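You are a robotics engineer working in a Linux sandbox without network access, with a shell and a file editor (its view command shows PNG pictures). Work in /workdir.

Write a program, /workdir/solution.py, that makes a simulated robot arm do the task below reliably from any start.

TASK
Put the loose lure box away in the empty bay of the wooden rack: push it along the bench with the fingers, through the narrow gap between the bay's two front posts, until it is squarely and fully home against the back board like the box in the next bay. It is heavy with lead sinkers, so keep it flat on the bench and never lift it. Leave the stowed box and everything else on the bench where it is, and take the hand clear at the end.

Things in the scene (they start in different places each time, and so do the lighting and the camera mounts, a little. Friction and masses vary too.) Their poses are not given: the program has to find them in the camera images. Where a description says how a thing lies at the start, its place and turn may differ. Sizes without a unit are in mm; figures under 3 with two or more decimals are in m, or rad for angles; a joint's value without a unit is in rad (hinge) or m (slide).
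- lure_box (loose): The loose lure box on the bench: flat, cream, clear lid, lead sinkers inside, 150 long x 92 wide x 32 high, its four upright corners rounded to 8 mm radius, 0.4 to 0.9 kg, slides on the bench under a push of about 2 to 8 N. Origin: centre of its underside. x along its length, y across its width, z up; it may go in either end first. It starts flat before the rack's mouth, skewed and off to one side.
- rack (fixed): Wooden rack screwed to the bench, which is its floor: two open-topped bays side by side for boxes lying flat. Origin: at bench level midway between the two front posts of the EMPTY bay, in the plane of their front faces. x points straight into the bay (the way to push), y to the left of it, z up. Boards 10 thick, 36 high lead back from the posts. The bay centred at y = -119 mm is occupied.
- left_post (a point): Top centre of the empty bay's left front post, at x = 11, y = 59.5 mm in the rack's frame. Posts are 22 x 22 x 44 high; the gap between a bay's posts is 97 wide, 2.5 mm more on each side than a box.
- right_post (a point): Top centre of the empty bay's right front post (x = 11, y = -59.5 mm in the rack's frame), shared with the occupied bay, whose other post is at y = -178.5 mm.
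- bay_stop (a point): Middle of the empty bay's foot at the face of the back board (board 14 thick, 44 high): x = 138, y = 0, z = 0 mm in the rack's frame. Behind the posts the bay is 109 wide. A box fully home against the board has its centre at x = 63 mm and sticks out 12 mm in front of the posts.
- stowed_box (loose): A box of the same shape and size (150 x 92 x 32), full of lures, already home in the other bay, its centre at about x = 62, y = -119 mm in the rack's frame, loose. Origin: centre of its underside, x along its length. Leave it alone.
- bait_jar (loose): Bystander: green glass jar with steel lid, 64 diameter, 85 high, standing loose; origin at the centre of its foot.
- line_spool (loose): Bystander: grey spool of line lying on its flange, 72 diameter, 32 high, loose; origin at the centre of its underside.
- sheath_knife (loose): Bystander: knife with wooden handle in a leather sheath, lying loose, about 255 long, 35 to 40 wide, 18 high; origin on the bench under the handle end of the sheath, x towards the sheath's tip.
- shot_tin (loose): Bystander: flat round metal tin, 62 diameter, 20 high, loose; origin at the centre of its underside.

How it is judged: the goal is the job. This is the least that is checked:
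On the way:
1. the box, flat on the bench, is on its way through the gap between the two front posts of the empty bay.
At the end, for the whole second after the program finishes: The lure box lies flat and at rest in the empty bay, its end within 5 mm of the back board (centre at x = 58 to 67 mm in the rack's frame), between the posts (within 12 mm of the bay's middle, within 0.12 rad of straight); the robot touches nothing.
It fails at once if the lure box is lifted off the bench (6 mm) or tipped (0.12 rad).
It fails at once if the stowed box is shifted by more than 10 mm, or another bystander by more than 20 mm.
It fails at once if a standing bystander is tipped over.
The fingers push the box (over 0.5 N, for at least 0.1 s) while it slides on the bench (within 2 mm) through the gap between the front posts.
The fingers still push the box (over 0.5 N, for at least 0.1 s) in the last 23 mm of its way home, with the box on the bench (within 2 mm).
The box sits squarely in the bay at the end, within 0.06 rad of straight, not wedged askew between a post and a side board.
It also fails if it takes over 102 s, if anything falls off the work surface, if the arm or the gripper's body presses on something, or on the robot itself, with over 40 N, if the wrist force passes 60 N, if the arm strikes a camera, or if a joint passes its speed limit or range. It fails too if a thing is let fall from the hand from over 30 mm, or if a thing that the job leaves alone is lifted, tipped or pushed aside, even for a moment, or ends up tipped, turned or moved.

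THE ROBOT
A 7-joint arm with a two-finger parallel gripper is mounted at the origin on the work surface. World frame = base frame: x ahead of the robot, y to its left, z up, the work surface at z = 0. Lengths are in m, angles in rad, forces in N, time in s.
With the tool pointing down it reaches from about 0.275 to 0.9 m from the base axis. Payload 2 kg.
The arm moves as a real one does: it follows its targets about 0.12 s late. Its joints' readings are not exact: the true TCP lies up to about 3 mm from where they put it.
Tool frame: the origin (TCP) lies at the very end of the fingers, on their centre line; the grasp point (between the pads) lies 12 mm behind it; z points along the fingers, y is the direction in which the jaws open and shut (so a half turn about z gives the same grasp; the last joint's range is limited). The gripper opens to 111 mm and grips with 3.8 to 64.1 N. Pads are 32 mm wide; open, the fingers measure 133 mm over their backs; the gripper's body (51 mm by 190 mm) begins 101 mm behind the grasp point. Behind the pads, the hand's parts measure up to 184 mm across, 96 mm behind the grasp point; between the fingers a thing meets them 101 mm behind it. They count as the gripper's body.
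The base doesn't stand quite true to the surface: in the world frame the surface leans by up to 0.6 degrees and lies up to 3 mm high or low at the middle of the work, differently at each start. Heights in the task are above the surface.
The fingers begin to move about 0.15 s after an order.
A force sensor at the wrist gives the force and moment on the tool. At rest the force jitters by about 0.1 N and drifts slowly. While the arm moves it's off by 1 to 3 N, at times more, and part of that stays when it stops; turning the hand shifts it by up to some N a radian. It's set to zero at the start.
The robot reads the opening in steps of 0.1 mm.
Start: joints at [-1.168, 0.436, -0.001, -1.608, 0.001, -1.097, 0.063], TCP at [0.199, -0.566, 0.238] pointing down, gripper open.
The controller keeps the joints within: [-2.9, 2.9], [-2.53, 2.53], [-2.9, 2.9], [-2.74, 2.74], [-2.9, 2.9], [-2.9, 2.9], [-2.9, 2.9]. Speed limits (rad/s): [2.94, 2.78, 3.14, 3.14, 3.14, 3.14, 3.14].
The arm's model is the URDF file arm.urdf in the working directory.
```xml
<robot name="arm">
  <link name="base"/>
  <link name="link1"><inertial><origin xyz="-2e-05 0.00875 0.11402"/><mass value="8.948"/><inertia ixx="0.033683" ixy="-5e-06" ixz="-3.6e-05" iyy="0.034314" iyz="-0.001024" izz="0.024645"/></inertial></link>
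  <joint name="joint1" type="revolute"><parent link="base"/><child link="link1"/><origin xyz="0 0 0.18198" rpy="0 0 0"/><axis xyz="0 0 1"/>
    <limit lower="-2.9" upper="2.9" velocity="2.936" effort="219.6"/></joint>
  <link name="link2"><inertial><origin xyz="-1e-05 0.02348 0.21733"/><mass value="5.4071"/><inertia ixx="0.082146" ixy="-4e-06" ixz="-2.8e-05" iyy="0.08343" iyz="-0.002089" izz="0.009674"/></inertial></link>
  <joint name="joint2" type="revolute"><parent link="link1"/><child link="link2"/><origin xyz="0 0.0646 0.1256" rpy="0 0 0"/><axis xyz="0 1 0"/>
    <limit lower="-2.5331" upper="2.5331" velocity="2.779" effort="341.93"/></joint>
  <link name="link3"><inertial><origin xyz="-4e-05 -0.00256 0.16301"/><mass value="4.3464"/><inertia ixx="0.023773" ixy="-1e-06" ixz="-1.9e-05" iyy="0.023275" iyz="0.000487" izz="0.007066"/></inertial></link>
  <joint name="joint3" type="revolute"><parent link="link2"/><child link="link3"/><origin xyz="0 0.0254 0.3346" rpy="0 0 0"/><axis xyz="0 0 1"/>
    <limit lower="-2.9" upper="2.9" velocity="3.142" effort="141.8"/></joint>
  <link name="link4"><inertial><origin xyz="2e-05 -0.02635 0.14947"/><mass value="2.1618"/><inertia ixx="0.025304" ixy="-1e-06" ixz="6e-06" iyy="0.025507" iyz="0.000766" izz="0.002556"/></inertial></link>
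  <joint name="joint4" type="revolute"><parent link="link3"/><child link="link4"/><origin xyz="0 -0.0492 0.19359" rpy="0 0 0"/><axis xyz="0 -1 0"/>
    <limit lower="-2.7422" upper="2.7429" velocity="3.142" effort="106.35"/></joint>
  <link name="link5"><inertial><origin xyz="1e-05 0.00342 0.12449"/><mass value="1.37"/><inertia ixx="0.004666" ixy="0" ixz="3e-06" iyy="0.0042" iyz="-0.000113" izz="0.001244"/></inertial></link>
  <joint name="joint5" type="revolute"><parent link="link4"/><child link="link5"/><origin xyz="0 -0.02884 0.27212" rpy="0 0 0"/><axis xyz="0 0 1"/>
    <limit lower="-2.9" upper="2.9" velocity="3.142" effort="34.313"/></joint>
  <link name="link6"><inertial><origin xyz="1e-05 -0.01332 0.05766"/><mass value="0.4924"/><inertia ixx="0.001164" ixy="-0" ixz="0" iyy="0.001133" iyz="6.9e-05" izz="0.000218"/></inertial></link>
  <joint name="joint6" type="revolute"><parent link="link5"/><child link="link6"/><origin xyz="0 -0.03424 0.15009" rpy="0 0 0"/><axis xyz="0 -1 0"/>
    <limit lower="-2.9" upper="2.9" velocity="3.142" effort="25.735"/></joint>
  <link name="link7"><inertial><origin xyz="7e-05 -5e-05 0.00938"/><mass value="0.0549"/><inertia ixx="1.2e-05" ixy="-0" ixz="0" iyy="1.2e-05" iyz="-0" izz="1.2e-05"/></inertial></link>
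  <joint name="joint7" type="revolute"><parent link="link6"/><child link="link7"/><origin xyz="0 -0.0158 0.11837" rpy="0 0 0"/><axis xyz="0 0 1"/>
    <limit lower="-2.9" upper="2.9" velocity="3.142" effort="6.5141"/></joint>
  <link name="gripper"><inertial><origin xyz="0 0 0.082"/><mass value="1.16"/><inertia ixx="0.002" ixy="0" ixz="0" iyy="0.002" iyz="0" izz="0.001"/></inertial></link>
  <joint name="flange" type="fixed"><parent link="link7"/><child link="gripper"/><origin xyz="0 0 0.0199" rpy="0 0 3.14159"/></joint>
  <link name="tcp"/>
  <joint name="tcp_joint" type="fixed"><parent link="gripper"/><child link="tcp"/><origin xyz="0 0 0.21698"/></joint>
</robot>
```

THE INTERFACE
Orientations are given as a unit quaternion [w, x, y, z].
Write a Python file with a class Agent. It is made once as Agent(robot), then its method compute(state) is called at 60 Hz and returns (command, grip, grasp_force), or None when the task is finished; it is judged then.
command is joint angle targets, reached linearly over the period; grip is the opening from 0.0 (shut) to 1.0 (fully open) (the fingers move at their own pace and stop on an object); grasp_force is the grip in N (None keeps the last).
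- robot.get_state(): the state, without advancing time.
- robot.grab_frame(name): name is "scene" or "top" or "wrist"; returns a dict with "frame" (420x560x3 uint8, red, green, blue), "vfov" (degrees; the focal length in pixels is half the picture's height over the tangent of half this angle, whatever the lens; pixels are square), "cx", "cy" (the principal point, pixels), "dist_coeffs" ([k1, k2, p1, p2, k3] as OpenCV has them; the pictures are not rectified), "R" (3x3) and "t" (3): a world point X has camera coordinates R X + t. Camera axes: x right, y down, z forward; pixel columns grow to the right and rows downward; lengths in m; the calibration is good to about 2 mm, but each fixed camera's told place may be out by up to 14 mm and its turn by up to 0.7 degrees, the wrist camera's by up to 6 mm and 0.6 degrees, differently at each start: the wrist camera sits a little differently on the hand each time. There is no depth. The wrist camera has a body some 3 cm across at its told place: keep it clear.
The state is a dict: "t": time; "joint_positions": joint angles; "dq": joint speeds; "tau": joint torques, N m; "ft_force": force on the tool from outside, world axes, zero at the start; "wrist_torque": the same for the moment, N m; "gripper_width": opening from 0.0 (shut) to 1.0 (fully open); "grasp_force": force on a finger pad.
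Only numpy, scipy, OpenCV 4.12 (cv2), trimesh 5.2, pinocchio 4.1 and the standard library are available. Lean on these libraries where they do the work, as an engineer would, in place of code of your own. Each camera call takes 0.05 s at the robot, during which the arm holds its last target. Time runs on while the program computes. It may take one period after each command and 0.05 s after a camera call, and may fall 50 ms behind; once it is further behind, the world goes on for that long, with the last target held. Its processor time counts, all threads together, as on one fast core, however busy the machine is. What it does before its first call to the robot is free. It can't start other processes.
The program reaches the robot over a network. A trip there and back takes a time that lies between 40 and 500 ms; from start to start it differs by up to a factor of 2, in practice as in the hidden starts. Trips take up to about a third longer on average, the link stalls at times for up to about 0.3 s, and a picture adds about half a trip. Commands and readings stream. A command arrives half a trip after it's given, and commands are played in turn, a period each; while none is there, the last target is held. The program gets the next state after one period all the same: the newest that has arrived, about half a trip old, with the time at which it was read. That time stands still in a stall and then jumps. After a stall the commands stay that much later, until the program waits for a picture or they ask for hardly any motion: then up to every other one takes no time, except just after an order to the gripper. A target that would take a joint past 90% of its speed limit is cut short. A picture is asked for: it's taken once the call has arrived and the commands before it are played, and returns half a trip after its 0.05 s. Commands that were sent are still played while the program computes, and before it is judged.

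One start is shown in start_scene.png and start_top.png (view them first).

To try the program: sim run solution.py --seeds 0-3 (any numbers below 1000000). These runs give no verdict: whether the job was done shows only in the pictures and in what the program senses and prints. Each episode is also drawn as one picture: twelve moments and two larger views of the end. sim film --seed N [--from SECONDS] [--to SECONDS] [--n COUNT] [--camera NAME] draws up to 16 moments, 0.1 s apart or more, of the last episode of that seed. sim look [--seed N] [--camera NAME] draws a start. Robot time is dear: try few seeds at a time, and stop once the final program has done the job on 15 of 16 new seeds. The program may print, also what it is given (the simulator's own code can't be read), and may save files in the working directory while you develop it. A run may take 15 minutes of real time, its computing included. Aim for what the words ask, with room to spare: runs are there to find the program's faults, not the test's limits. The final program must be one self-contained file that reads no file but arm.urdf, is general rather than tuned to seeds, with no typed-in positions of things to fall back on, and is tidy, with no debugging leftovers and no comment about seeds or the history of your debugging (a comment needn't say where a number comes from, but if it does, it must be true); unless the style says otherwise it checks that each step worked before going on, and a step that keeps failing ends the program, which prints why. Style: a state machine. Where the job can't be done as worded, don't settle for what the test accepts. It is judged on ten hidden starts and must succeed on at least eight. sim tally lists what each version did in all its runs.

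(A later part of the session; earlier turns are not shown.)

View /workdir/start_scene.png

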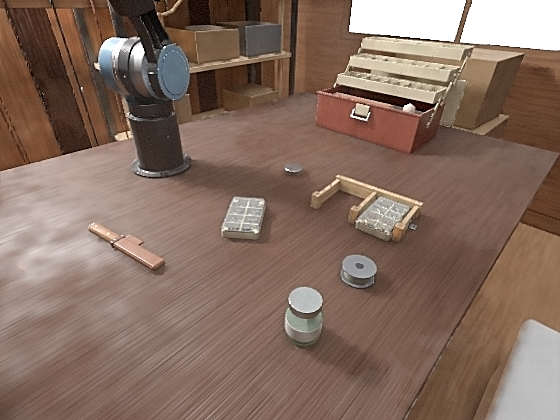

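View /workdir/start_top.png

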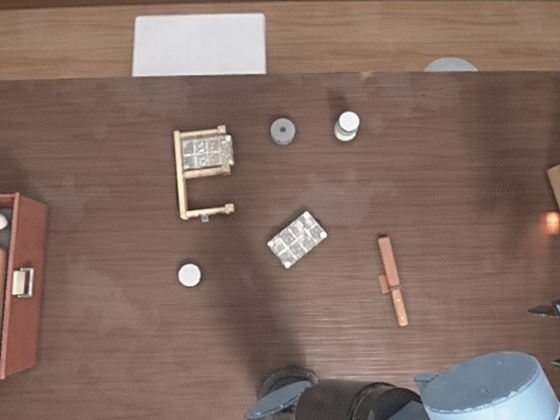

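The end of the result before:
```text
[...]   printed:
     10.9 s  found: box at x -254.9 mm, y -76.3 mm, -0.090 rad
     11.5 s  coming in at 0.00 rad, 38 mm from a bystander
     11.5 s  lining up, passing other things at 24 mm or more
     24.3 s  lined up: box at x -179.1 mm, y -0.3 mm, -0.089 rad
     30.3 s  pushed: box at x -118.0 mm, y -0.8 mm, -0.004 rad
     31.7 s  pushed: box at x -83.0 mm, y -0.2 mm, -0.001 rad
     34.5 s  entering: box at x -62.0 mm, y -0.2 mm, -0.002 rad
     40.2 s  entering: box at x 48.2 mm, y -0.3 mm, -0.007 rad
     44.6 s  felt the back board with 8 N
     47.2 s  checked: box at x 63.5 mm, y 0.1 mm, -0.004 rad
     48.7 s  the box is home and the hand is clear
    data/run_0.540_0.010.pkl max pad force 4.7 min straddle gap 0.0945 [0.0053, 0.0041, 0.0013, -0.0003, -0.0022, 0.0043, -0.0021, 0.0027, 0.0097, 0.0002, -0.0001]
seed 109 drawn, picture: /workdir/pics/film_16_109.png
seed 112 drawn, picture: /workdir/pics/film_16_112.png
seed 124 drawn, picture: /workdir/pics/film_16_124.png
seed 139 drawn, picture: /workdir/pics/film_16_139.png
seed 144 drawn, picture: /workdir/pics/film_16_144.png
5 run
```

```bash
cd /workdir; sim tally; sim film --seed 109 --from 32 --to 46 --n 12 --camera wrist; sim film --seed 124 --from 14 --to 24 --n 12 --camera wrist
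```

```text
version 1, probe.py: 2 runs, on seeds 0-1; peak wrist force 0 N, highest fall 0 mm, largest shift of a thing to be left alone 0 mm
version 2, probe.py: 3 runs, on seeds 1,4-5; peak wrist force 1 N, highest fall 0 mm, largest shift of a thing to be left alone 0 mm
version 3, dev.py: 2 runs, on seeds 1,9; peak wrist force 9 N, highest fall 0 mm, largest shift of a thing to be left alone 0 mm
version 4, dev.py: 4 runs, on seeds 4-5,7,10; peak wrist force 10 N, highest fall 0 mm, largest shift of a thing to be left alone 0 mm
version 5, dev.py: 5 runs, on seeds 109,112,124,139,144; peak wrist force 10 N, highest fall 0 mm, largest shift of a thing to be left alone 0 mm
The program as it stands hasn't run.
picture: /workdir/pics/part_0_109.png
picture: /workdir/pics/part_1_124.png
```

View /workdir/pics/part_0_109.png

View /workdir/pics/part_1_124.png

```bash
cd /workdir; cat solution.py; awk 'length>100{print FILENAME": "FNR}' solution.py
```

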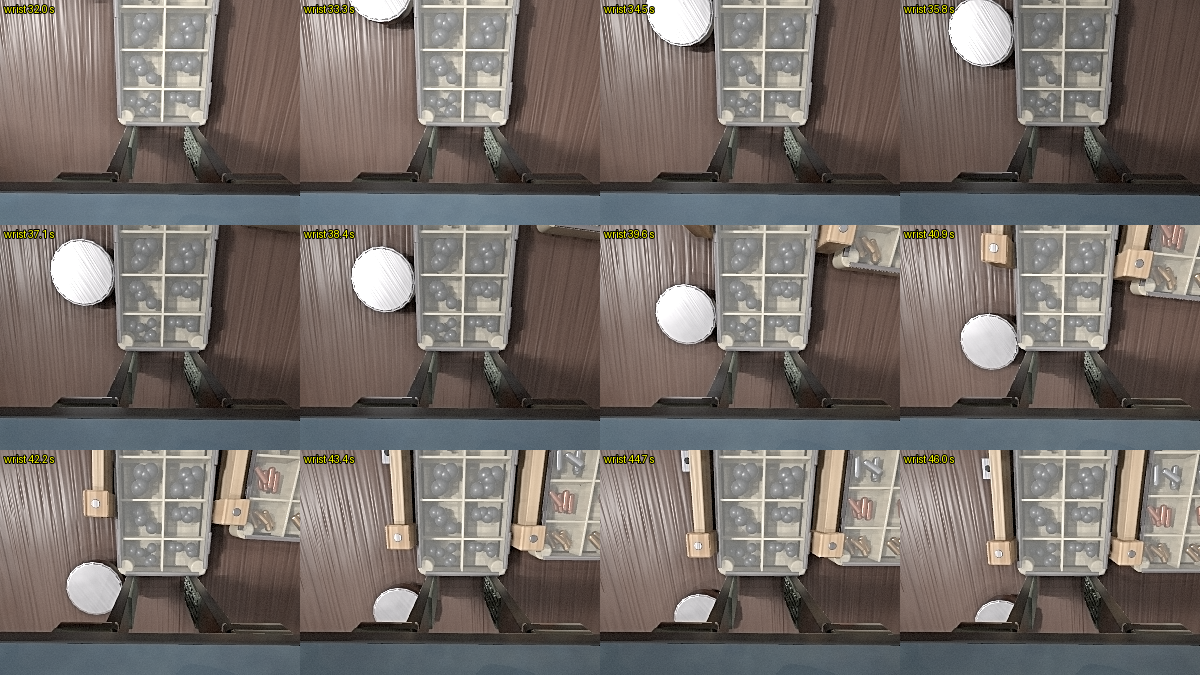

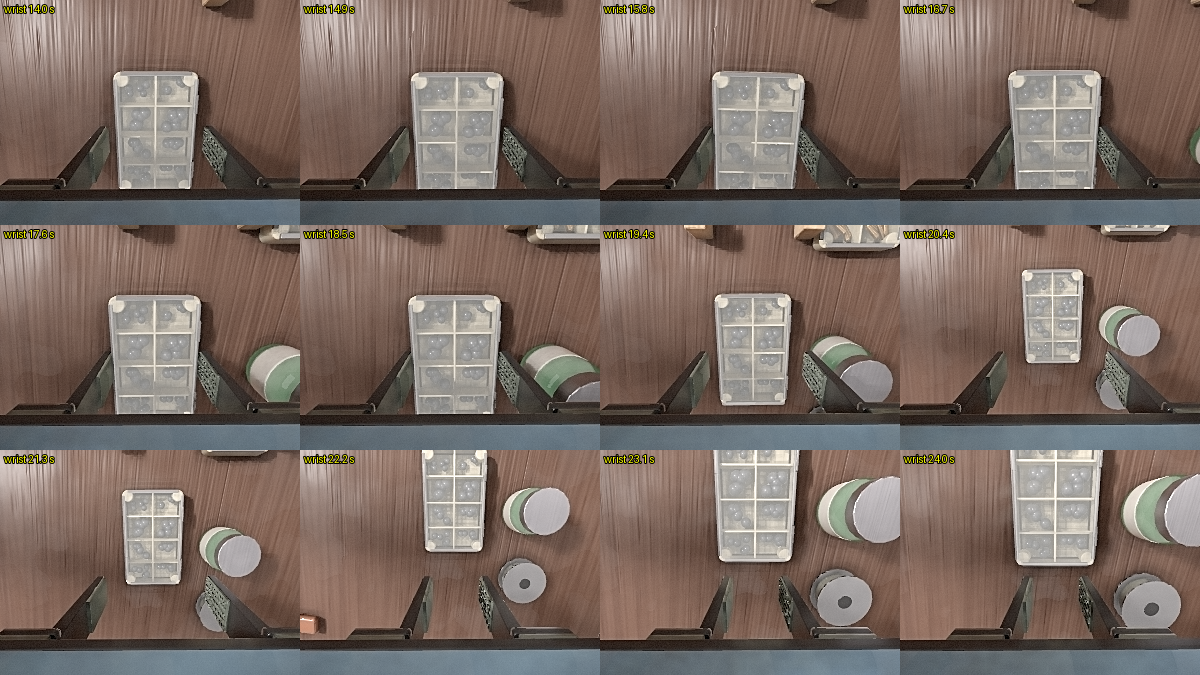

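```text
"""Push the loose lure box into the empty bay of the rack.

The top camera finds the box, the rack and the bystanders roughly. Wrist pictures taken half a
turn apart then give the box, the rack, the bench and the wrist camera's mount in one fit. The
fingers line the box up by pushing on its long sides (the jaws stay wider than the box and never
clamp it), then push on its end, steering by the wrist camera, until it meets the back board.

Poses on the bench are (x, y, yaw); planning is done in the rack's frame.
Hand poses are (x, y, z, yaw), with the fingers pointing down.
"""
from collections import Counter, deque, namedtuple
from enum import Enum, auto
from itertools import product

import cv2
import numpy as np
import pinocchio as pin
from scipy.optimize import least_squares

RATE = 60
TOP_AREA = ((0.55, 0.0), (0.40, 0.60))  # centre and half size of the area searched

# Things, in their own frames. Rectangles are (x min, x max, y min, y max).
HALF_LENGTH, HALF_WIDTH, BOX_HEIGHT, CORNER = 0.075, 0.046, 0.032, 0.008
RIM_HEIGHT = 0.028  # the lid's outline shows a little below its top
BOX_RECT = (-HALF_LENGTH, HALF_LENGTH, -HALF_WIDTH, HALF_WIDTH)
POST_YS = (0.0595, -0.0595, -0.1785)
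POSTS = [(0.0, 0.022, y - 0.011, y + 0.011) for y in POST_YS]
BOARDS = [(0.022, 0.138, y - 0.005, y + 0.005) for y in POST_YS]
BACK_BOARD = (0.138, 0.152, -0.1895, 0.0705)
STOWED_RECT = (-0.013, 0.137, -0.165, -0.073)
RACK_RECTS = POSTS + BOARDS + [BACK_BOARD, STOWED_RECT]
POST_HEIGHT, BOARD_HEIGHT, POST_X = 0.044, 0.036, 0.011
RACK_MIDDLE = np.array([0.075, -0.06, 0])

# The hand.
FULL_OPENING, FINGER_THICKNESS, PAD_HALF_WIDTH = 0.111, 0.011, 0.016
BODY_HALF_SIZE, BODY_SETBACK = (0.0255, 0.095), 0.113
STRADDLE_OPENING, SLACK_OPENING, PUSH_OPENING = 0.106, 0.0945, 0.052
GRIP_FORCE = 40.0
REACH = (0.30, 0.85)
WRIST_RANGE, VIEW_WRIST_RANGE = 2.7, 2.55
PUSH_HEIGHT, TRAVEL_HEIGHT, RACK_VIEW_HEIGHT, CLEAR_HEIGHT = 0.012, 0.12, 0.16, 0.22
STAND_OFF, VIEW_SETBACK = 0.008, 0.04
END_HOLD = np.array([-HALF_LENGTH - PAD_HALF_WIDTH, 0, 0])  # the pushing hand in the box's frame

# Outlines of the box together with the fingers beside it, and behind it.
STRADDLED = [BOX_RECT, (-PAD_HALF_WIDTH, PAD_HALF_WIDTH, -STRADDLE_OPENING / 2 - FINGER_THICKNESS,
                        STRADDLE_OPENING / 2 + FINGER_THICKNESS)]
END_FINGERS = (END_HOLD[0] - PAD_HALF_WIDTH, -HALF_LENGTH, -PUSH_OPENING / 2 - FINGER_THICKNESS,
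               PUSH_OPENING / 2 + FINGER_THICKNESS)
PUSHED = [BOX_RECT, (END_FINGERS[0] - STAND_OFF, *END_FINGERS[1:])]

# Places of the box's centre along the rack's x axis.
RUN_UP_X, GATE_X, ENTERED_X, HOME_X = -0.135, -0.083, -0.062, 0.063
STRAIGHTEN_XS = (-0.012, 0.008, 0.028, 0.048)

# Angles at which the box still fits between the posts, and how far the obstacle map may be out.
SLANTS = (0, 0.04, -0.04, 0.08, -0.08, 0.12, -0.12)
MAP_ERROR = 0.005

# Peak speeds (m/s, rad/s) and the changes of wrist force (N) that stop a move.
Pace = namedtuple("Pace", "speed turn force")
TRAVEL = Pace(0.40, 1.7, 25.0)
LOWER = Pace(0.12, 0.5, 10.0)
PROBE = Pace(0.02, 0.2, 8.0)
SLIDE = Pace(0.06, 0.6, 28.0)
INSERT = Pace(0.03, 0.3, 20.0)
CAREFUL = Pace(0.010, 0.2, 18.0)
WITHDRAW = Pace(0.15, 0.5, np.inf)
RAMP_TIME = 0.4
CREEP_SPEED, CREEP_RANGE, SEATING_FORCE = 0.002, 0.004, 6.0

MAX_TRIES = 3
TIME_LIMIT = 94.0


class StepFailed(Exception):
    """A step did not have the result it was meant to have."""


# ---------------------------------------------------------------- plane geometry

def wrap(angle):
    return (angle + np.pi) % (2 * np.pi) - np.pi


def rot(yaw):
    return np.array([[np.cos(yaw), -np.sin(yaw)], [np.sin(yaw), np.cos(yaw)]])


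def compose(frame, pose):
    """A pose given in `frame`, expressed in the frame's parent."""
    return np.r_[frame[:2] + rot(frame[2]) @ pose[:2], frame[2] + pose[2]]


def to_local(frame, xy):
    return (xy - frame[:2]) @ rot(frame[2])


def relative(frame, pose):
    """The inverse of `compose`."""
    return np.r_[to_local(frame, pose[:2]), wrap(pose[2] - frame[2])]


def distance_to(rects, xy):
    """Signed distance from points to the nearest of the rectangles."""
    nearest = np.inf
    for x0, x1, y0, y1 in rects:
        dx = np.maximum(x0 - xy[..., 0], xy[..., 0] - x1)
        dy = np.maximum(y0 - xy[..., 1], xy[..., 1] - y1)
        outside = np.hypot(np.maximum(dx, 0), np.maximum(dy, 0))
        nearest = np.minimum(nearest, outside + np.minimum(np.maximum(dx, dy), 0))
    return nearest


def top_edges(rect, height, inset):
    """Samples along a block's top edges: rows of (x, y, z, outward normal x, outward normal y)."""
    x0, x1, y0, y1 = rect
    xs, ys = (np.linspace(a + inset, b - inset, int((b - a) / 0.004))
              for a, b in ((x0, x1), (y0, y1)))
    return np.array([(x, y, height, 0, n) for y, n in ((y0, -1), (y1, 1)) for x in xs]
                    + [(x, y, height, n, 0) for x, n in ((x0, -1), (x1, 1)) for y in ys])


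def rack_edges():
    """The rack's top edges, without those where two of its parts join."""
    edges = np.vstack([top_edges(r, POST_HEIGHT, 0.003) for r in POSTS + [BACK_BOARD]]
                      + [top_edges(r, BOARD_HEIGHT, 0.003) for r in BOARDS])
    beyond = edges[:, :2] + 0.003 * edges[:, 3:]
    return edges[distance_to(POSTS + BOARDS + [BACK_BOARD], beyond) > 0.002]


# `parts` are the groups of rectangles that look bright from above.
Shape = namedtuple("Shape", "name parts edges")
BOX = Shape("box", [[BOX_RECT]], top_edges(BOX_RECT, RIM_HEIGHT, CORNER + 0.002))
BOX_IN_BAY = BOX._replace(edges=BOX.edges[BOX.edges[:, 3] <= 0])  # its front end is in shadow
RACK = Shape("rack", [POSTS + BOARDS + [BACK_BOARD], [STOWED_RECT]], rack_edges())


# ---------------------------------------------------------------- vision

class View:
    """A picture with its told calibration. `hand` is (pose, opening) for a wrist picture."""

    def __init__(self, shot, hand=None):
        self.image = np.ascontiguousarray(shot["frame"])
        green = cv2.GaussianBlur(self.image[..., 1].astype(np.float32), (0, 0), 0.7)
        self.brightness = np.log(green + 10)  # so that an edge in shadow counts as much as a lit one
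        focal = self.image.shape[0] / 2 / np.tan(np.radians(shot["vfov"]) / 2)
        self.K = np.array([[focal, 0, shot["cx"]], [0, focal, shot["cy"]], [0, 0, 1]])
        self.distortion = np.asarray(shot["dist_coeffs"], float)
        self.R, self.t = np.asarray(shot["R"], float), np.asarray(shot["t"], float)
        self.eye = -self.R.T @ self.t
        self.hand = hand

    def project(self, points, mount=np.zeros(6)):
        """Pixels of world points. `mount` (turn, shift) corrects the told camera pose."""
        local = points @ self.R.T + self.t
        return cv2.projectPoints(local, mount[:3], mount[3:], self.K, self.distortion)[0][:, 0]

    def sees(self, points, pixels):
        """Which points are in the picture and not behind the hand."""
        local = points @ self.R.T + self.t
        seen = np.hypot(local[:, 0], local[:, 1]) < 1.2 * local[:, 2]
        seen &= np.all((pixels > 6) & (pixels < np.array(self.image.shape[1::-1]) - 7), axis=1)
        if self.hand is None:
            return seen
        pose, opening = self.hand
        inner, outer = opening / 2, opening / 2 + FINGER_THICKNESS
        fingers = [(-PAD_HALF_WIDTH, PAD_HALF_WIDTH, *ys) for ys in ((inner, outer), (-outer, -inner))]
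        body = [(-BODY_HALF_SIZE[0], BODY_HALF_SIZE[0], -BODY_HALF_SIZE[1], BODY_HALF_SIZE[1])]
        for rise in np.linspace(0, BODY_SETBACK, 13):
            share = (self.eye[2] - pose[2] - rise) / (self.eye[2] - points[:, 2:])
            crossing = to_local(pose[[0, 1, 3]], self.eye[:2] + share * (points[:, :2] - self.eye[:2]))
            hidden = distance_to(fingers if rise < BODY_SETBACK else body, crossing) < 0.007
            seen &= ~hidden | (share[:, 0] > 1.05)
        return seen


class PlanView:
    """A picture resampled on a level plane, with a map of what is brighter than the bench."""

    CELL = 0.003

    def __init__(self, view, centre, half_size, height):
        axes = [c + np.arange(-h, h, self.CELL) for c, h in zip(centre, half_size)]
        grid = np.stack(np.meshgrid(*axes, [height], indexing="ij"), -1)[:, :, 0]
        self.xy = grid[..., :2]
        pixels = view.project(grid.reshape(-1, 3))
        seen = view.sees(grid.reshape(-1, 3), pixels).reshape(grid.shape[:2])
        image = cv2.remap(cv2.GaussianBlur(view.image, (0, 0), 1.5) if view.hand else view.image,
                          pixels.reshape(self.xy.shape).astype(np.float32), None, cv2.INTER_LINEAR)
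        image[~seen] = np.median(image[seen], axis=0)
        self.contrast = np.log((image + 5.0) / (cv2.medianBlur(image, 71) + 5.0))
        self.bright = np.clip((self.contrast[..., 1] - 0.08) / 0.25, 0, 1).astype(np.float32)

    def find(self, shape, yaws, allowed=True):
        """The pose at which the shape best matches: bright inside, bench all round."""
        rects = sum(shape.parts, [])
        n = int((np.abs(rects).max() * 1.3 + 0.02) / self.CELL)
        cells = np.stack(np.meshgrid(*[self.CELL * np.arange(-n, n + 1)] * 2, indexing="ij"), -1)
        best_score, best_pose = 0.0, None
        for yaw in yaws:
            local = cells @ rot(yaw)
            gaps = [distance_to(part, local) for part in shape.parts]
            gap = np.min(gaps, axis=0)
            ring = (gap > 0.004) & (gap < 0.02)
            kernel = np.mean([(g < 0) / np.sum(g < 0) for g in gaps], axis=0) - ring / ring.sum()
            score = allowed * cv2.filter2D(self.bright, -1, kernel.astype(np.float32),
                                           borderType=cv2.BORDER_CONSTANT)
            cell = np.unravel_index(score.argmax(), score.shape)
            if score[cell] > best_score:
                best_score, best_pose = score[cell], np.r_[self.xy[cell], yaw]
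        if best_score < 0.3:
            raise StepFailed(f"no {shape.name} in the picture (best match {best_score:.2f})")
        return best_pose

    def outlines(self, ignored):
        """Points on the outlines of all things on the bench, outside the `ignored` cells."""
        spread = np.ptp(self.contrast, axis=-1)
        mask = ((self.contrast.max(axis=-1) > 0.2) | (spread > 0.22)) & ~ignored
        mask = cv2.morphologyEx(mask.astype(np.uint8), cv2.MORPH_OPEN, np.ones((3, 3), np.uint8))
        contours, _ = cv2.findContours(mask, cv2.RETR_EXTERNAL, cv2.CHAIN_APPROX_NONE)
        cells = np.vstack([c[::2, 0] for c in contours if cv2.contourArea(c) > 40])
        return self.xy[cells[:, 1], cells[:, 0]]


# Edge samples of a shape, and where and in which direction they were found in a view.
Sighting = namedtuple("Sighting", "view shape edges pixels normals")


class Gauge:
    """Measures poses in wrist pictures by fitting a shape's top edges."""

    # Expected size of the corrections: mount turn, mount shift, bench height, bench slopes, and
    # how far the edge seen on the box's lid and on the rack lies inside the nominal outline.
    SPREAD = np.array([0.005] * 3 + [0.003] * 3 + [0.002, 0.004, 0.004, 0.001, 0.0003])

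    def __init__(self, middle, correction=None):
        self.middle = middle
        self.calibrated = correction is not None
        self.correction = correction if self.calibrated else np.zeros(len(self.SPREAD))
        self.mount, self.level, self.slope, insets = np.split(self.correction, [6, 7, 9])
        self.insets = {BOX.name: insets[0], RACK.name: insets[1]}

    def bench_height(self, xy):
        return self.level[0] + (xy - self.middle) @ self.slope

    def place(self, shape, edges, pose):
        """World points of a shape's edge samples."""
        local = edges[:, :2] - self.insets[shape.name] * edges[:, 3:]
        xy = pose[:2] + local @ rot(pose[2]).T - edges[:, 2:3] * self.slope
        return np.c_[xy, self.bench_height(xy) + edges[:, 2]]

    def sight(self, view, shape, pose, window):
        """Look for each edge sample within `window` pixels of where the pose puts it.

        Only edges whose side face is turned away are used: they lie on the silhouette.
        """
        edges = shape.edges
        points = self.place(shape, edges, pose)
        averted = np.sum((to_local(pose, view.eye[:2]) - edges[:, :2]) * edges[:, 3:], axis=1) < 0
        edges = edges[averted & view.sees(points, view.project(points, self.mount))]
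        if len(edges) < 20:
            raise StepFailed("too little of the outline is in view")
        ahead = edges + 0.001 * np.c_[-edges[:, 4], edges[:, 3], np.zeros((len(edges), 3))]
        pixels = view.project(self.place(shape, edges, pose), self.mount)
        along = view.project(self.place(shape, ahead, pose), self.mount) - pixels
        along /= np.linalg.norm(along, axis=1, keepdims=True)
        normals = np.c_[-along[:, 1], along[:, 0]]
        step = 0.25
        offsets = np.arange(-window - 0.5, window + 0.51, step)
        lines = pixels[:, None] + offsets[:, None] * normals[:, None]
        strips = [(lines + shift * along[:, None]).astype(np.float32) for shift in range(-2, 3)]
        profile = np.mean([cv2.remap(view.brightness, s, None, cv2.INTER_CUBIC) for s in strips], 0)
        drop = profile[:, :-4] - profile[:, 4:]
        peak = drop.argmax(axis=1)
        found = (drop.max(axis=1) > 0.04) & (peak > 0) & (peak < drop.shape[1] - 1)
        if found.sum() < 15:
            raise StepFailed("the outline is not where it was expected")
        pixels = pixels + offsets[peak + 2, None] * normals
        return Sighting(view, shape, edges[found], pixels[found], normals[found])

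    def misfit(self, sighting, pose):
        pixels = sighting.view.project(self.place(sighting.shape, sighting.edges, pose), self.mount)
        return np.sum((pixels - sighting.pixels) * sighting.normals, axis=1)

    def refine(self, view, shape, guess):
        """The pose near `guess` that fits the picture, and the sighting it rests on.

        Before calibration the fit may also raise or lower the shape, to match its size.
        """
        def varied(step):
            correction = self.correction.copy()
            correction[6] += 0 if self.calibrated else 0.001 * step[3]
            return Gauge(self.middle, correction), guess + step[:3] * (0.001, 0.001, 0.015)

        def residuals(step):
            gauge, pose = varied(step)
            return np.r_[gauge.misfit(sighting, pose), 0.1 * step]

        step = np.zeros(4)
        gauge, pose = varied(step)
        for window, loss in ((9, "soft_l1"), (5, "soft_l1"), (3, "cauchy")):
            sighting = gauge.sight(view, shape, pose, window)
            step = least_squares(residuals, step, loss=loss, f_scale=0.7, ftol=1e-5).x
            gauge, pose = varied(step)
        close = np.abs(gauge.misfit(sighting, pose)) < 2.0
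        ends = sighting.edges[:, 3] != 0
        if close.mean() < 0.6 or np.sum(close & ends) < 4 or np.sum(close & ~ends) < 15:
            raise StepFailed("the outline does not fit the picture")
< truncated lines 313-520 >
...elf.enter, State.LOCATE),
            State.SEAT: (self.seat, State.LOCATE),
            State.VERIFY: (self.verify, State.LOCATE),
            State.GIVE_UP: (self.give_up, State.DONE),
        }
        self.machine = self.run()

    def compute(self, state):
        self.reading = state
        self.forces.append(state["ft_force"])
        if self.joints is None:
            self.joints = np.array(state["joint_positions"], float)
            self.hand = self.arm.pose(self.joints)
        if next(self.machine, State.DONE) is State.DONE:
            return None
        return self.joints, self.opening / FULL_OPENING, GRIP_FORCE

    def run(self):
        state = State.SURVEY
        while state is not State.DONE:
            handler, fallback = self.states[state]
            try:
                state = yield from handler()
            except StepFailed as failure:
                self.report(f"{state.name} failed: {failure}")
                self.failures[state] += 1
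                if self.failures[state] >= MAX_TRIES:
                    self.report(f"giving up: {state.name} keeps failing")
                    fallback = State.GIVE_UP
                state = fallback
            if self.reading["t"] > TIME_LIMIT and state not in (State.VERIFY, State.GIVE_UP, State.DONE):
                self.report(f"giving up: no time left for {state.name}")
                state = State.GIVE_UP

    def report(self, text):
        print(f"{self.reading['t']:5.1f} s  {text}")

    def report_box(self, text):
        x, y, yaw = self.box
        self.report(f"{text}: box at x {1e3 * x:.1f} mm, y {1e3 * y:.1f} mm, {yaw:.3f} rad")

    # ------------------------------------------------------------ states

    def survey(self):
        """Find the rack, the box and the bystanders roughly in the top picture."""
        yield from self.wait(0.1)
        plan = PlanView(View(self.robot.grab_frame("top")), *TOP_AREA, RIM_HEIGHT)
        self.rack = plan.find(RACK, np.arange(-np.pi, np.pi, 0.07))
        in_rack = distance_to(RACK_RECTS, to_local(self.rack, plan.xy)) < 0.03
        box = plan.find(BOX, self.rack[2] + np.arange(-np.pi / 2, np.pi / 2, 0.05), ~in_rack)
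        on_box = distance_to([BOX_RECT], to_local(box, plan.xy)) < 0.012
        self.box = relative(self.rack, box)
        self.top_map = plan.outlines(on_box), landmarks(box, self.rack)
        return State.CALIBRATE

    def calibrate(self):
        """Look at the box and the rack from both ends, and measure them finely."""
        box, yaw = compose(self.rack, self.box), self.rack[2]
        bay = compose(self.rack, np.array([HOME_X, 0, 0]))
        height = RACK_VIEW_HEIGHT + 0.02 * self.failures[State.CALIBRATE]
        views = []
        for place, heading, rise in ((box, yaw - np.pi, height - 0.04), (bay, yaw - np.pi, height),
                                     (bay, yaw, height), (box, yaw, height - 0.04)):
            views.append((yield from self.look_at(place[:2], heading, rise)))
        self.gauge, box, self.rack = fit_views(views[::3], views[1:3], box, self.rack)
        self.box = relative(self.rack, box)
        self.report_box("found")
        return State.MAP

    def map_obstacles(self):
        """Place the bystanders in the rack's frame, and choose the lane that passes them."""
        yield
        outlines, seen = self.top_map
        shifts = landmarks(compose(self.rack, self.box), self.rack) - seen
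        weights = 1 / np.sum((outlines[:, None] - seen) ** 2 + 1e-6, axis=-1)
        outlines = to_local(self.rack, outlines + weights @ shifts / weights.sum(1, keepdims=True))
        bystanders = outlines[distance_to(RACK_RECTS, outlines) > 0.018]
        if len(bystanders):
            self.slant, gap = choose_slant(bystanders)
            if gap < -MAP_ERROR:
                raise StepFailed("something blocks the bay's mouth, and it is not to be moved")
            self.report(f"coming in at {self.slant:.2f} rad, {1e3 * gap:.0f} mm from a bystander")
        self.obstacles = np.vstack([bystanders] + [top_edges(r, 0, 0)[::2, :2] for r in RACK_RECTS])
        return State.CHOOSE

    def locate(self):
        yield from self.measure_from_above()
        self.report_box("located")
        return State.CHOOSE

    def choose(self):
        """Push on the box's end if that will do; otherwise line it up first."""
        yield
        if in_bay(self.box):
            return State.ENGAGE
        run = sweep([self.box, lane(max(self.box[0], RUN_UP_X), self.slant)])
        clear = self.box[0] > RUN_UP_X or clearances(run, PUSHED, self.obstacles).min() > 0.015
        return State.ENGAGE if clear and can_steer(self.box, self.slant) else State.LINE_UP

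    def line_up(self):
        """Straddle the box with slack jaws and nudge it onto the lane."""
        base = to_local(self.rack, np.zeros(2))
        route, gap = plan_line_up(self.box, self.slant, self.obstacles, base)
        if gap < -MAP_ERROR:
            raise StepFailed("every route would touch something else")
        self.report(f"lining up, passing other things at {1e3 * gap:.0f} mm or more")
        hold = np.zeros(3)
        if max(abs(twist(compose(self.rack, pose))) for pose in route) > WRIST_RANGE:
            hold[2] = np.pi
        yield from self.set_down(compose(self.box, hold), STRADDLE_OPENING)
        yield from self.set_jaws(SLACK_OPENING)
        for goal in route[1:]:
            yield from self.push(goal, hold, SLIDE, settle=goal is route[-1])
        yield from self.measure_from_above()
        self.report_box("lined up")
        if not can_steer(self.box, self.slant):
            raise StepFailed("the box is still out of line")
        return State.ENGAGE

    def engage(self):
        """Set the fingers down behind the box's end."""
        self.hold = END_HOLD
        yield from self.set_down(compose(self.box, END_HOLD - (STAND_OFF, 0, 0)), PUSH_OPENING)
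        return State.ENTER if in_bay(self.box) else State.STEER

    def steer(self):
        """Push one stretch towards the posts, taking out the errors seen after the last one."""
        x, y, _ = self.box
        if x < GATE_X - 0.003:
            goal_x = GATE_X if x > GATE_X - 0.05 else min(x + 0.13, GATE_X - 0.035)
            error, most = y - lane(x, self.slant)[1], 0.2 * (goal_x - x)
            goal = sidestep(lane(goal_x, self.slant), error - np.clip(error, -most, most))
            yield from self.push(goal, self.hold, SLIDE)
            self.measure_at_fingers()
            self.report_box("pushed")
        if not can_steer(self.box, self.slant):
            raise StepFailed("the box has strayed from the lane")
        return State.STEER if self.box[0] < GATE_X - 0.01 else State.ENTER

    def enter(self):
        """Ease the box's nose between the posts, then push it most of the way in."""
        for stops, pace in (((ENTERED_X,), CAREFUL), (STRAIGHTEN_XS, INSERT)):
            stops = [x for x in stops if x > self.box[0]]
            for x in stops:
                yield from self.push(lane(x, self.slant), self.hold, pace, settle=x == stops[-1])
            if stops:
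                self.measure_at_fingers()
                self.report_box("entering")
        return State.SEAT

    def seat(self):
        """Creep on until the back board is felt."""
        yield from self.push(np.array([HOME_X - CREEP_RANGE, 0, 0]), self.hold, CAREFUL)
        resistance = self.thrust() + SEATING_FORCE
        self.box = np.array([HOME_X, 0, 0])
        for x in np.arange(-CREEP_RANGE, 2 * CREEP_RANGE, CREEP_SPEED / RATE):
            pose = compose(self.box + (x, 0, 0), self.hold)
            yield from self.send(self.hand_pose(pose, PUSH_HEIGHT))
            if self.thrust() > resistance:
                self.report(f"felt the back board with {self.thrust():.0f} N")
                return State.VERIFY
        raise StepFailed("the back board was not felt")

    def verify(self):
        """Check from above that the box is home and square, and take the hand clear."""
        yield from self.measure_from_above()
        self.report_box("checked")
        x, y, yaw = self.box
        if not (-0.002 < x - HOME_X < 0.004 and abs(y) < 0.008 and abs(yaw) < 0.04):
            raise StepFailed("the box is not squarely home")
        yield from self.move(self.hand_pose(np.array([RUN_UP_X, 0, 0]), CLEAR_HEIGHT), TRAVEL)
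        self.report("the box is home and the hand is clear")
        return State.DONE

    def give_up(self):
        yield from self.withdraw()
        return State.DONE

    # ------------------------------------------------------------ measuring

    def snap(self):
        return View(self.robot.grab_frame("wrist"), (self.hand, self.opening))

    def look_at(self, xy, yaw, height):
        """Hover with the wrist camera over a world point and return its view."""
        yield from self.withdraw()
        self.opening = FULL_OPENING
        wanted = twist(np.r_[xy, yaw])
        yaw += np.clip(wanted, -VIEW_WRIST_RANGE, VIEW_WRIST_RANGE) - wanted
        pose = compose(np.r_[xy, yaw], np.array([-VIEW_SETBACK, 0, 0]))
        yield from self.move(self.hand_pose(relative(self.rack, pose), height), TRAVEL)
        return self.snap()

    def measure_from_above(self):
        guess = compose(self.rack, self.box)
        height = TRAVEL_HEIGHT + 0.02 * self.failures[State.LOCATE]
        view = yield from self.look_at(guess[:2], self.rack[2], height)
        if in_bay(self.box):
            box, _ = self.gauge.refine(view, BOX_IN_BAY, guess)
        else:
            box, _ = self.gauge.search(view, BOX, guess)
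        self.box = relative(self.rack, box)

    def measure_at_fingers(self):
        """Measure the box that the fingers are pushing, and how they now lie against it."""
        box, _ = self.gauge.refine(self.snap(), BOX, compose(self.rack, self.box))
        self.box = relative(self.rack, box)
        hold = relative(box, self.hand[[0, 1, 3]])
        if np.any(np.abs(hold - END_HOLD) > (0.006, 0.012, 0.04)):
            raise StepFailed("the box is not following the fingers")
        # The box lies square to the two fingers, and past the gate the posts guide it sideways.
        self.hold = np.array([hold[0], hold[1] if self.box[0] < GATE_X + 0.005 else self.hold[1], 0])

    def load(self):
        """The force on the hand since it last hung free."""
        return np.mean(self.forces, axis=0) - self.free_force

    def thrust(self):
        """How hard the hand pushes into the bay."""
        return -self.load()[:2] @ rot(self.rack[2])[:, 0]

    # ------------------------------------------------------------ moving

    def hand_pose(self, pose, height):
        """The hand pose at a height above a pose in the rack's frame."""
        world = compose(self.rack, pose)
        bench = self.gauge.bench_height(world[:2]) if self.gauge else 0.0
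        return np.r_[world[:2], bench + height, np.arctan2(world[1], world[0]) + twist(world)]

    def send(self, hand):
        self.joints = self.arm.solve(hand, self.joints)
        self.hand = hand
        yield

    def wait(self, seconds):
        for _ in range(round(seconds * RATE)):
            yield

    def guard(self, pace):
        """If the hand meets more force than it should, go back to where it was read and fail."""
        force = np.linalg.norm(self.load())
        if force > pace.force:
            offset = self.offset()
            for hand in np.linspace(self.hand, self.hand + offset, 12)[1:]:
                yield from self.send(hand)
            raise StepFailed(f"the hand met a force of {force:.0f} N")

    def offset(self):
        """Where the hand was last read, less its target."""
        offset = self.arm.pose(np.asarray(self.reading["joint_positions"], float)) - self.hand
        return np.r_[offset[:3], wrap(offset[3])]

    def move(self, goal, pace, settle=True):
        """Move the hand in a straight line, and with `settle` wait until it rests there."""
        start, change = self.hand, goal - self.hand
        cruise = max(np.linalg.norm(change[:3]) / pace.speed, abs(change[3]) / pace.turn)
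        if cruise > 1e-3:
            ramp = np.hanning(round(RATE * RAMP_TIME) + 2)[1:-1]
            speed = np.convolve(np.ones(int(np.ceil(cruise * RATE))), ramp)
            for share in np.cumsum(speed) / speed.sum():
                yield from self.send(start + share * change)
                yield from self.guard(pace)
        if not settle:
            return
        resting = 0
        for _ in range(3 * RATE):
            yield
            yield from self.guard(pace)
            there = np.all(np.abs(self.offset()) < (0.003, 0.003, 0.003, 0.02))
            resting = resting + 1 if there and np.abs(self.reading["dq"]).max() < 0.006 else 0
            if resting >= 5:
                return
        raise StepFailed("the hand did not come to rest at its target")

    def set_jaws(self, opening):
        self.opening = opening
        for _ in range(3 * RATE):
            yield
            if abs(self.reading["gripper_width"] * FULL_OPENING - opening) < 0.001:
                return
        raise StepFailed("the jaws did not reach their opening")

    def set_down(self, pose, opening):
        """Lower the fingertips to just above the bench, slowly where they pass the box's top."""
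        self.opening = opening
        yield from self.move(self.hand_pose(pose, TRAVEL_HEIGHT), TRAVEL)
        yield from self.set_jaws(opening)
        self.free_force = np.mean(self.forces, axis=0)
        yield from self.move(self.hand_pose(pose, POST_HEIGHT), LOWER, settle=False)
        yield from self.move(self.hand_pose(pose, BOX_HEIGHT - 0.006), PROBE)
        yield from self.move(self.hand_pose(pose, PUSH_HEIGHT), LOWER, settle=False)

    def push(self, goal, hold, pace, settle=True):
        """Move the hand so that the box, with the hand at `hold` in its frame, comes to `goal`."""
        try:
            yield from self.move(self.hand_pose(compose(goal, hold), PUSH_HEIGHT), pace, settle)
        finally:
            hand = relative(self.rack, self.hand[[0, 1, 3]])
            self.box = compose(hand, relative(hold, np.zeros(3)))
            self.box[2] = wrap(self.box[2])

    def withdraw(self):
        """If the fingers are down, take them off the box and then raise them."""
        if self.hand[2] > TRAVEL_HEIGHT - 0.02:
            return
        here = relative(self.rack, self.hand[[0, 1, 3]])
        if self.opening > 2 * HALF_WIDTH:
            yield from self.set_jaws(STRADDLE_OPENING)
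        else:
            here = compose(here, np.array([-STAND_OFF, 0, 0]))
            behind = np.r_[compose(self.rack, here)[:2], self.hand[2:]]
            yield from self.move(behind, WITHDRAW, settle=False)
        yield from self.move(self.hand_pose(here, TRAVEL_HEIGHT), WITHDRAW, settle=False)
solution.py: 149
solution.py: 171
solution.py: 175
solution.py: 397
solution.py: 550
solution.py: 731
```

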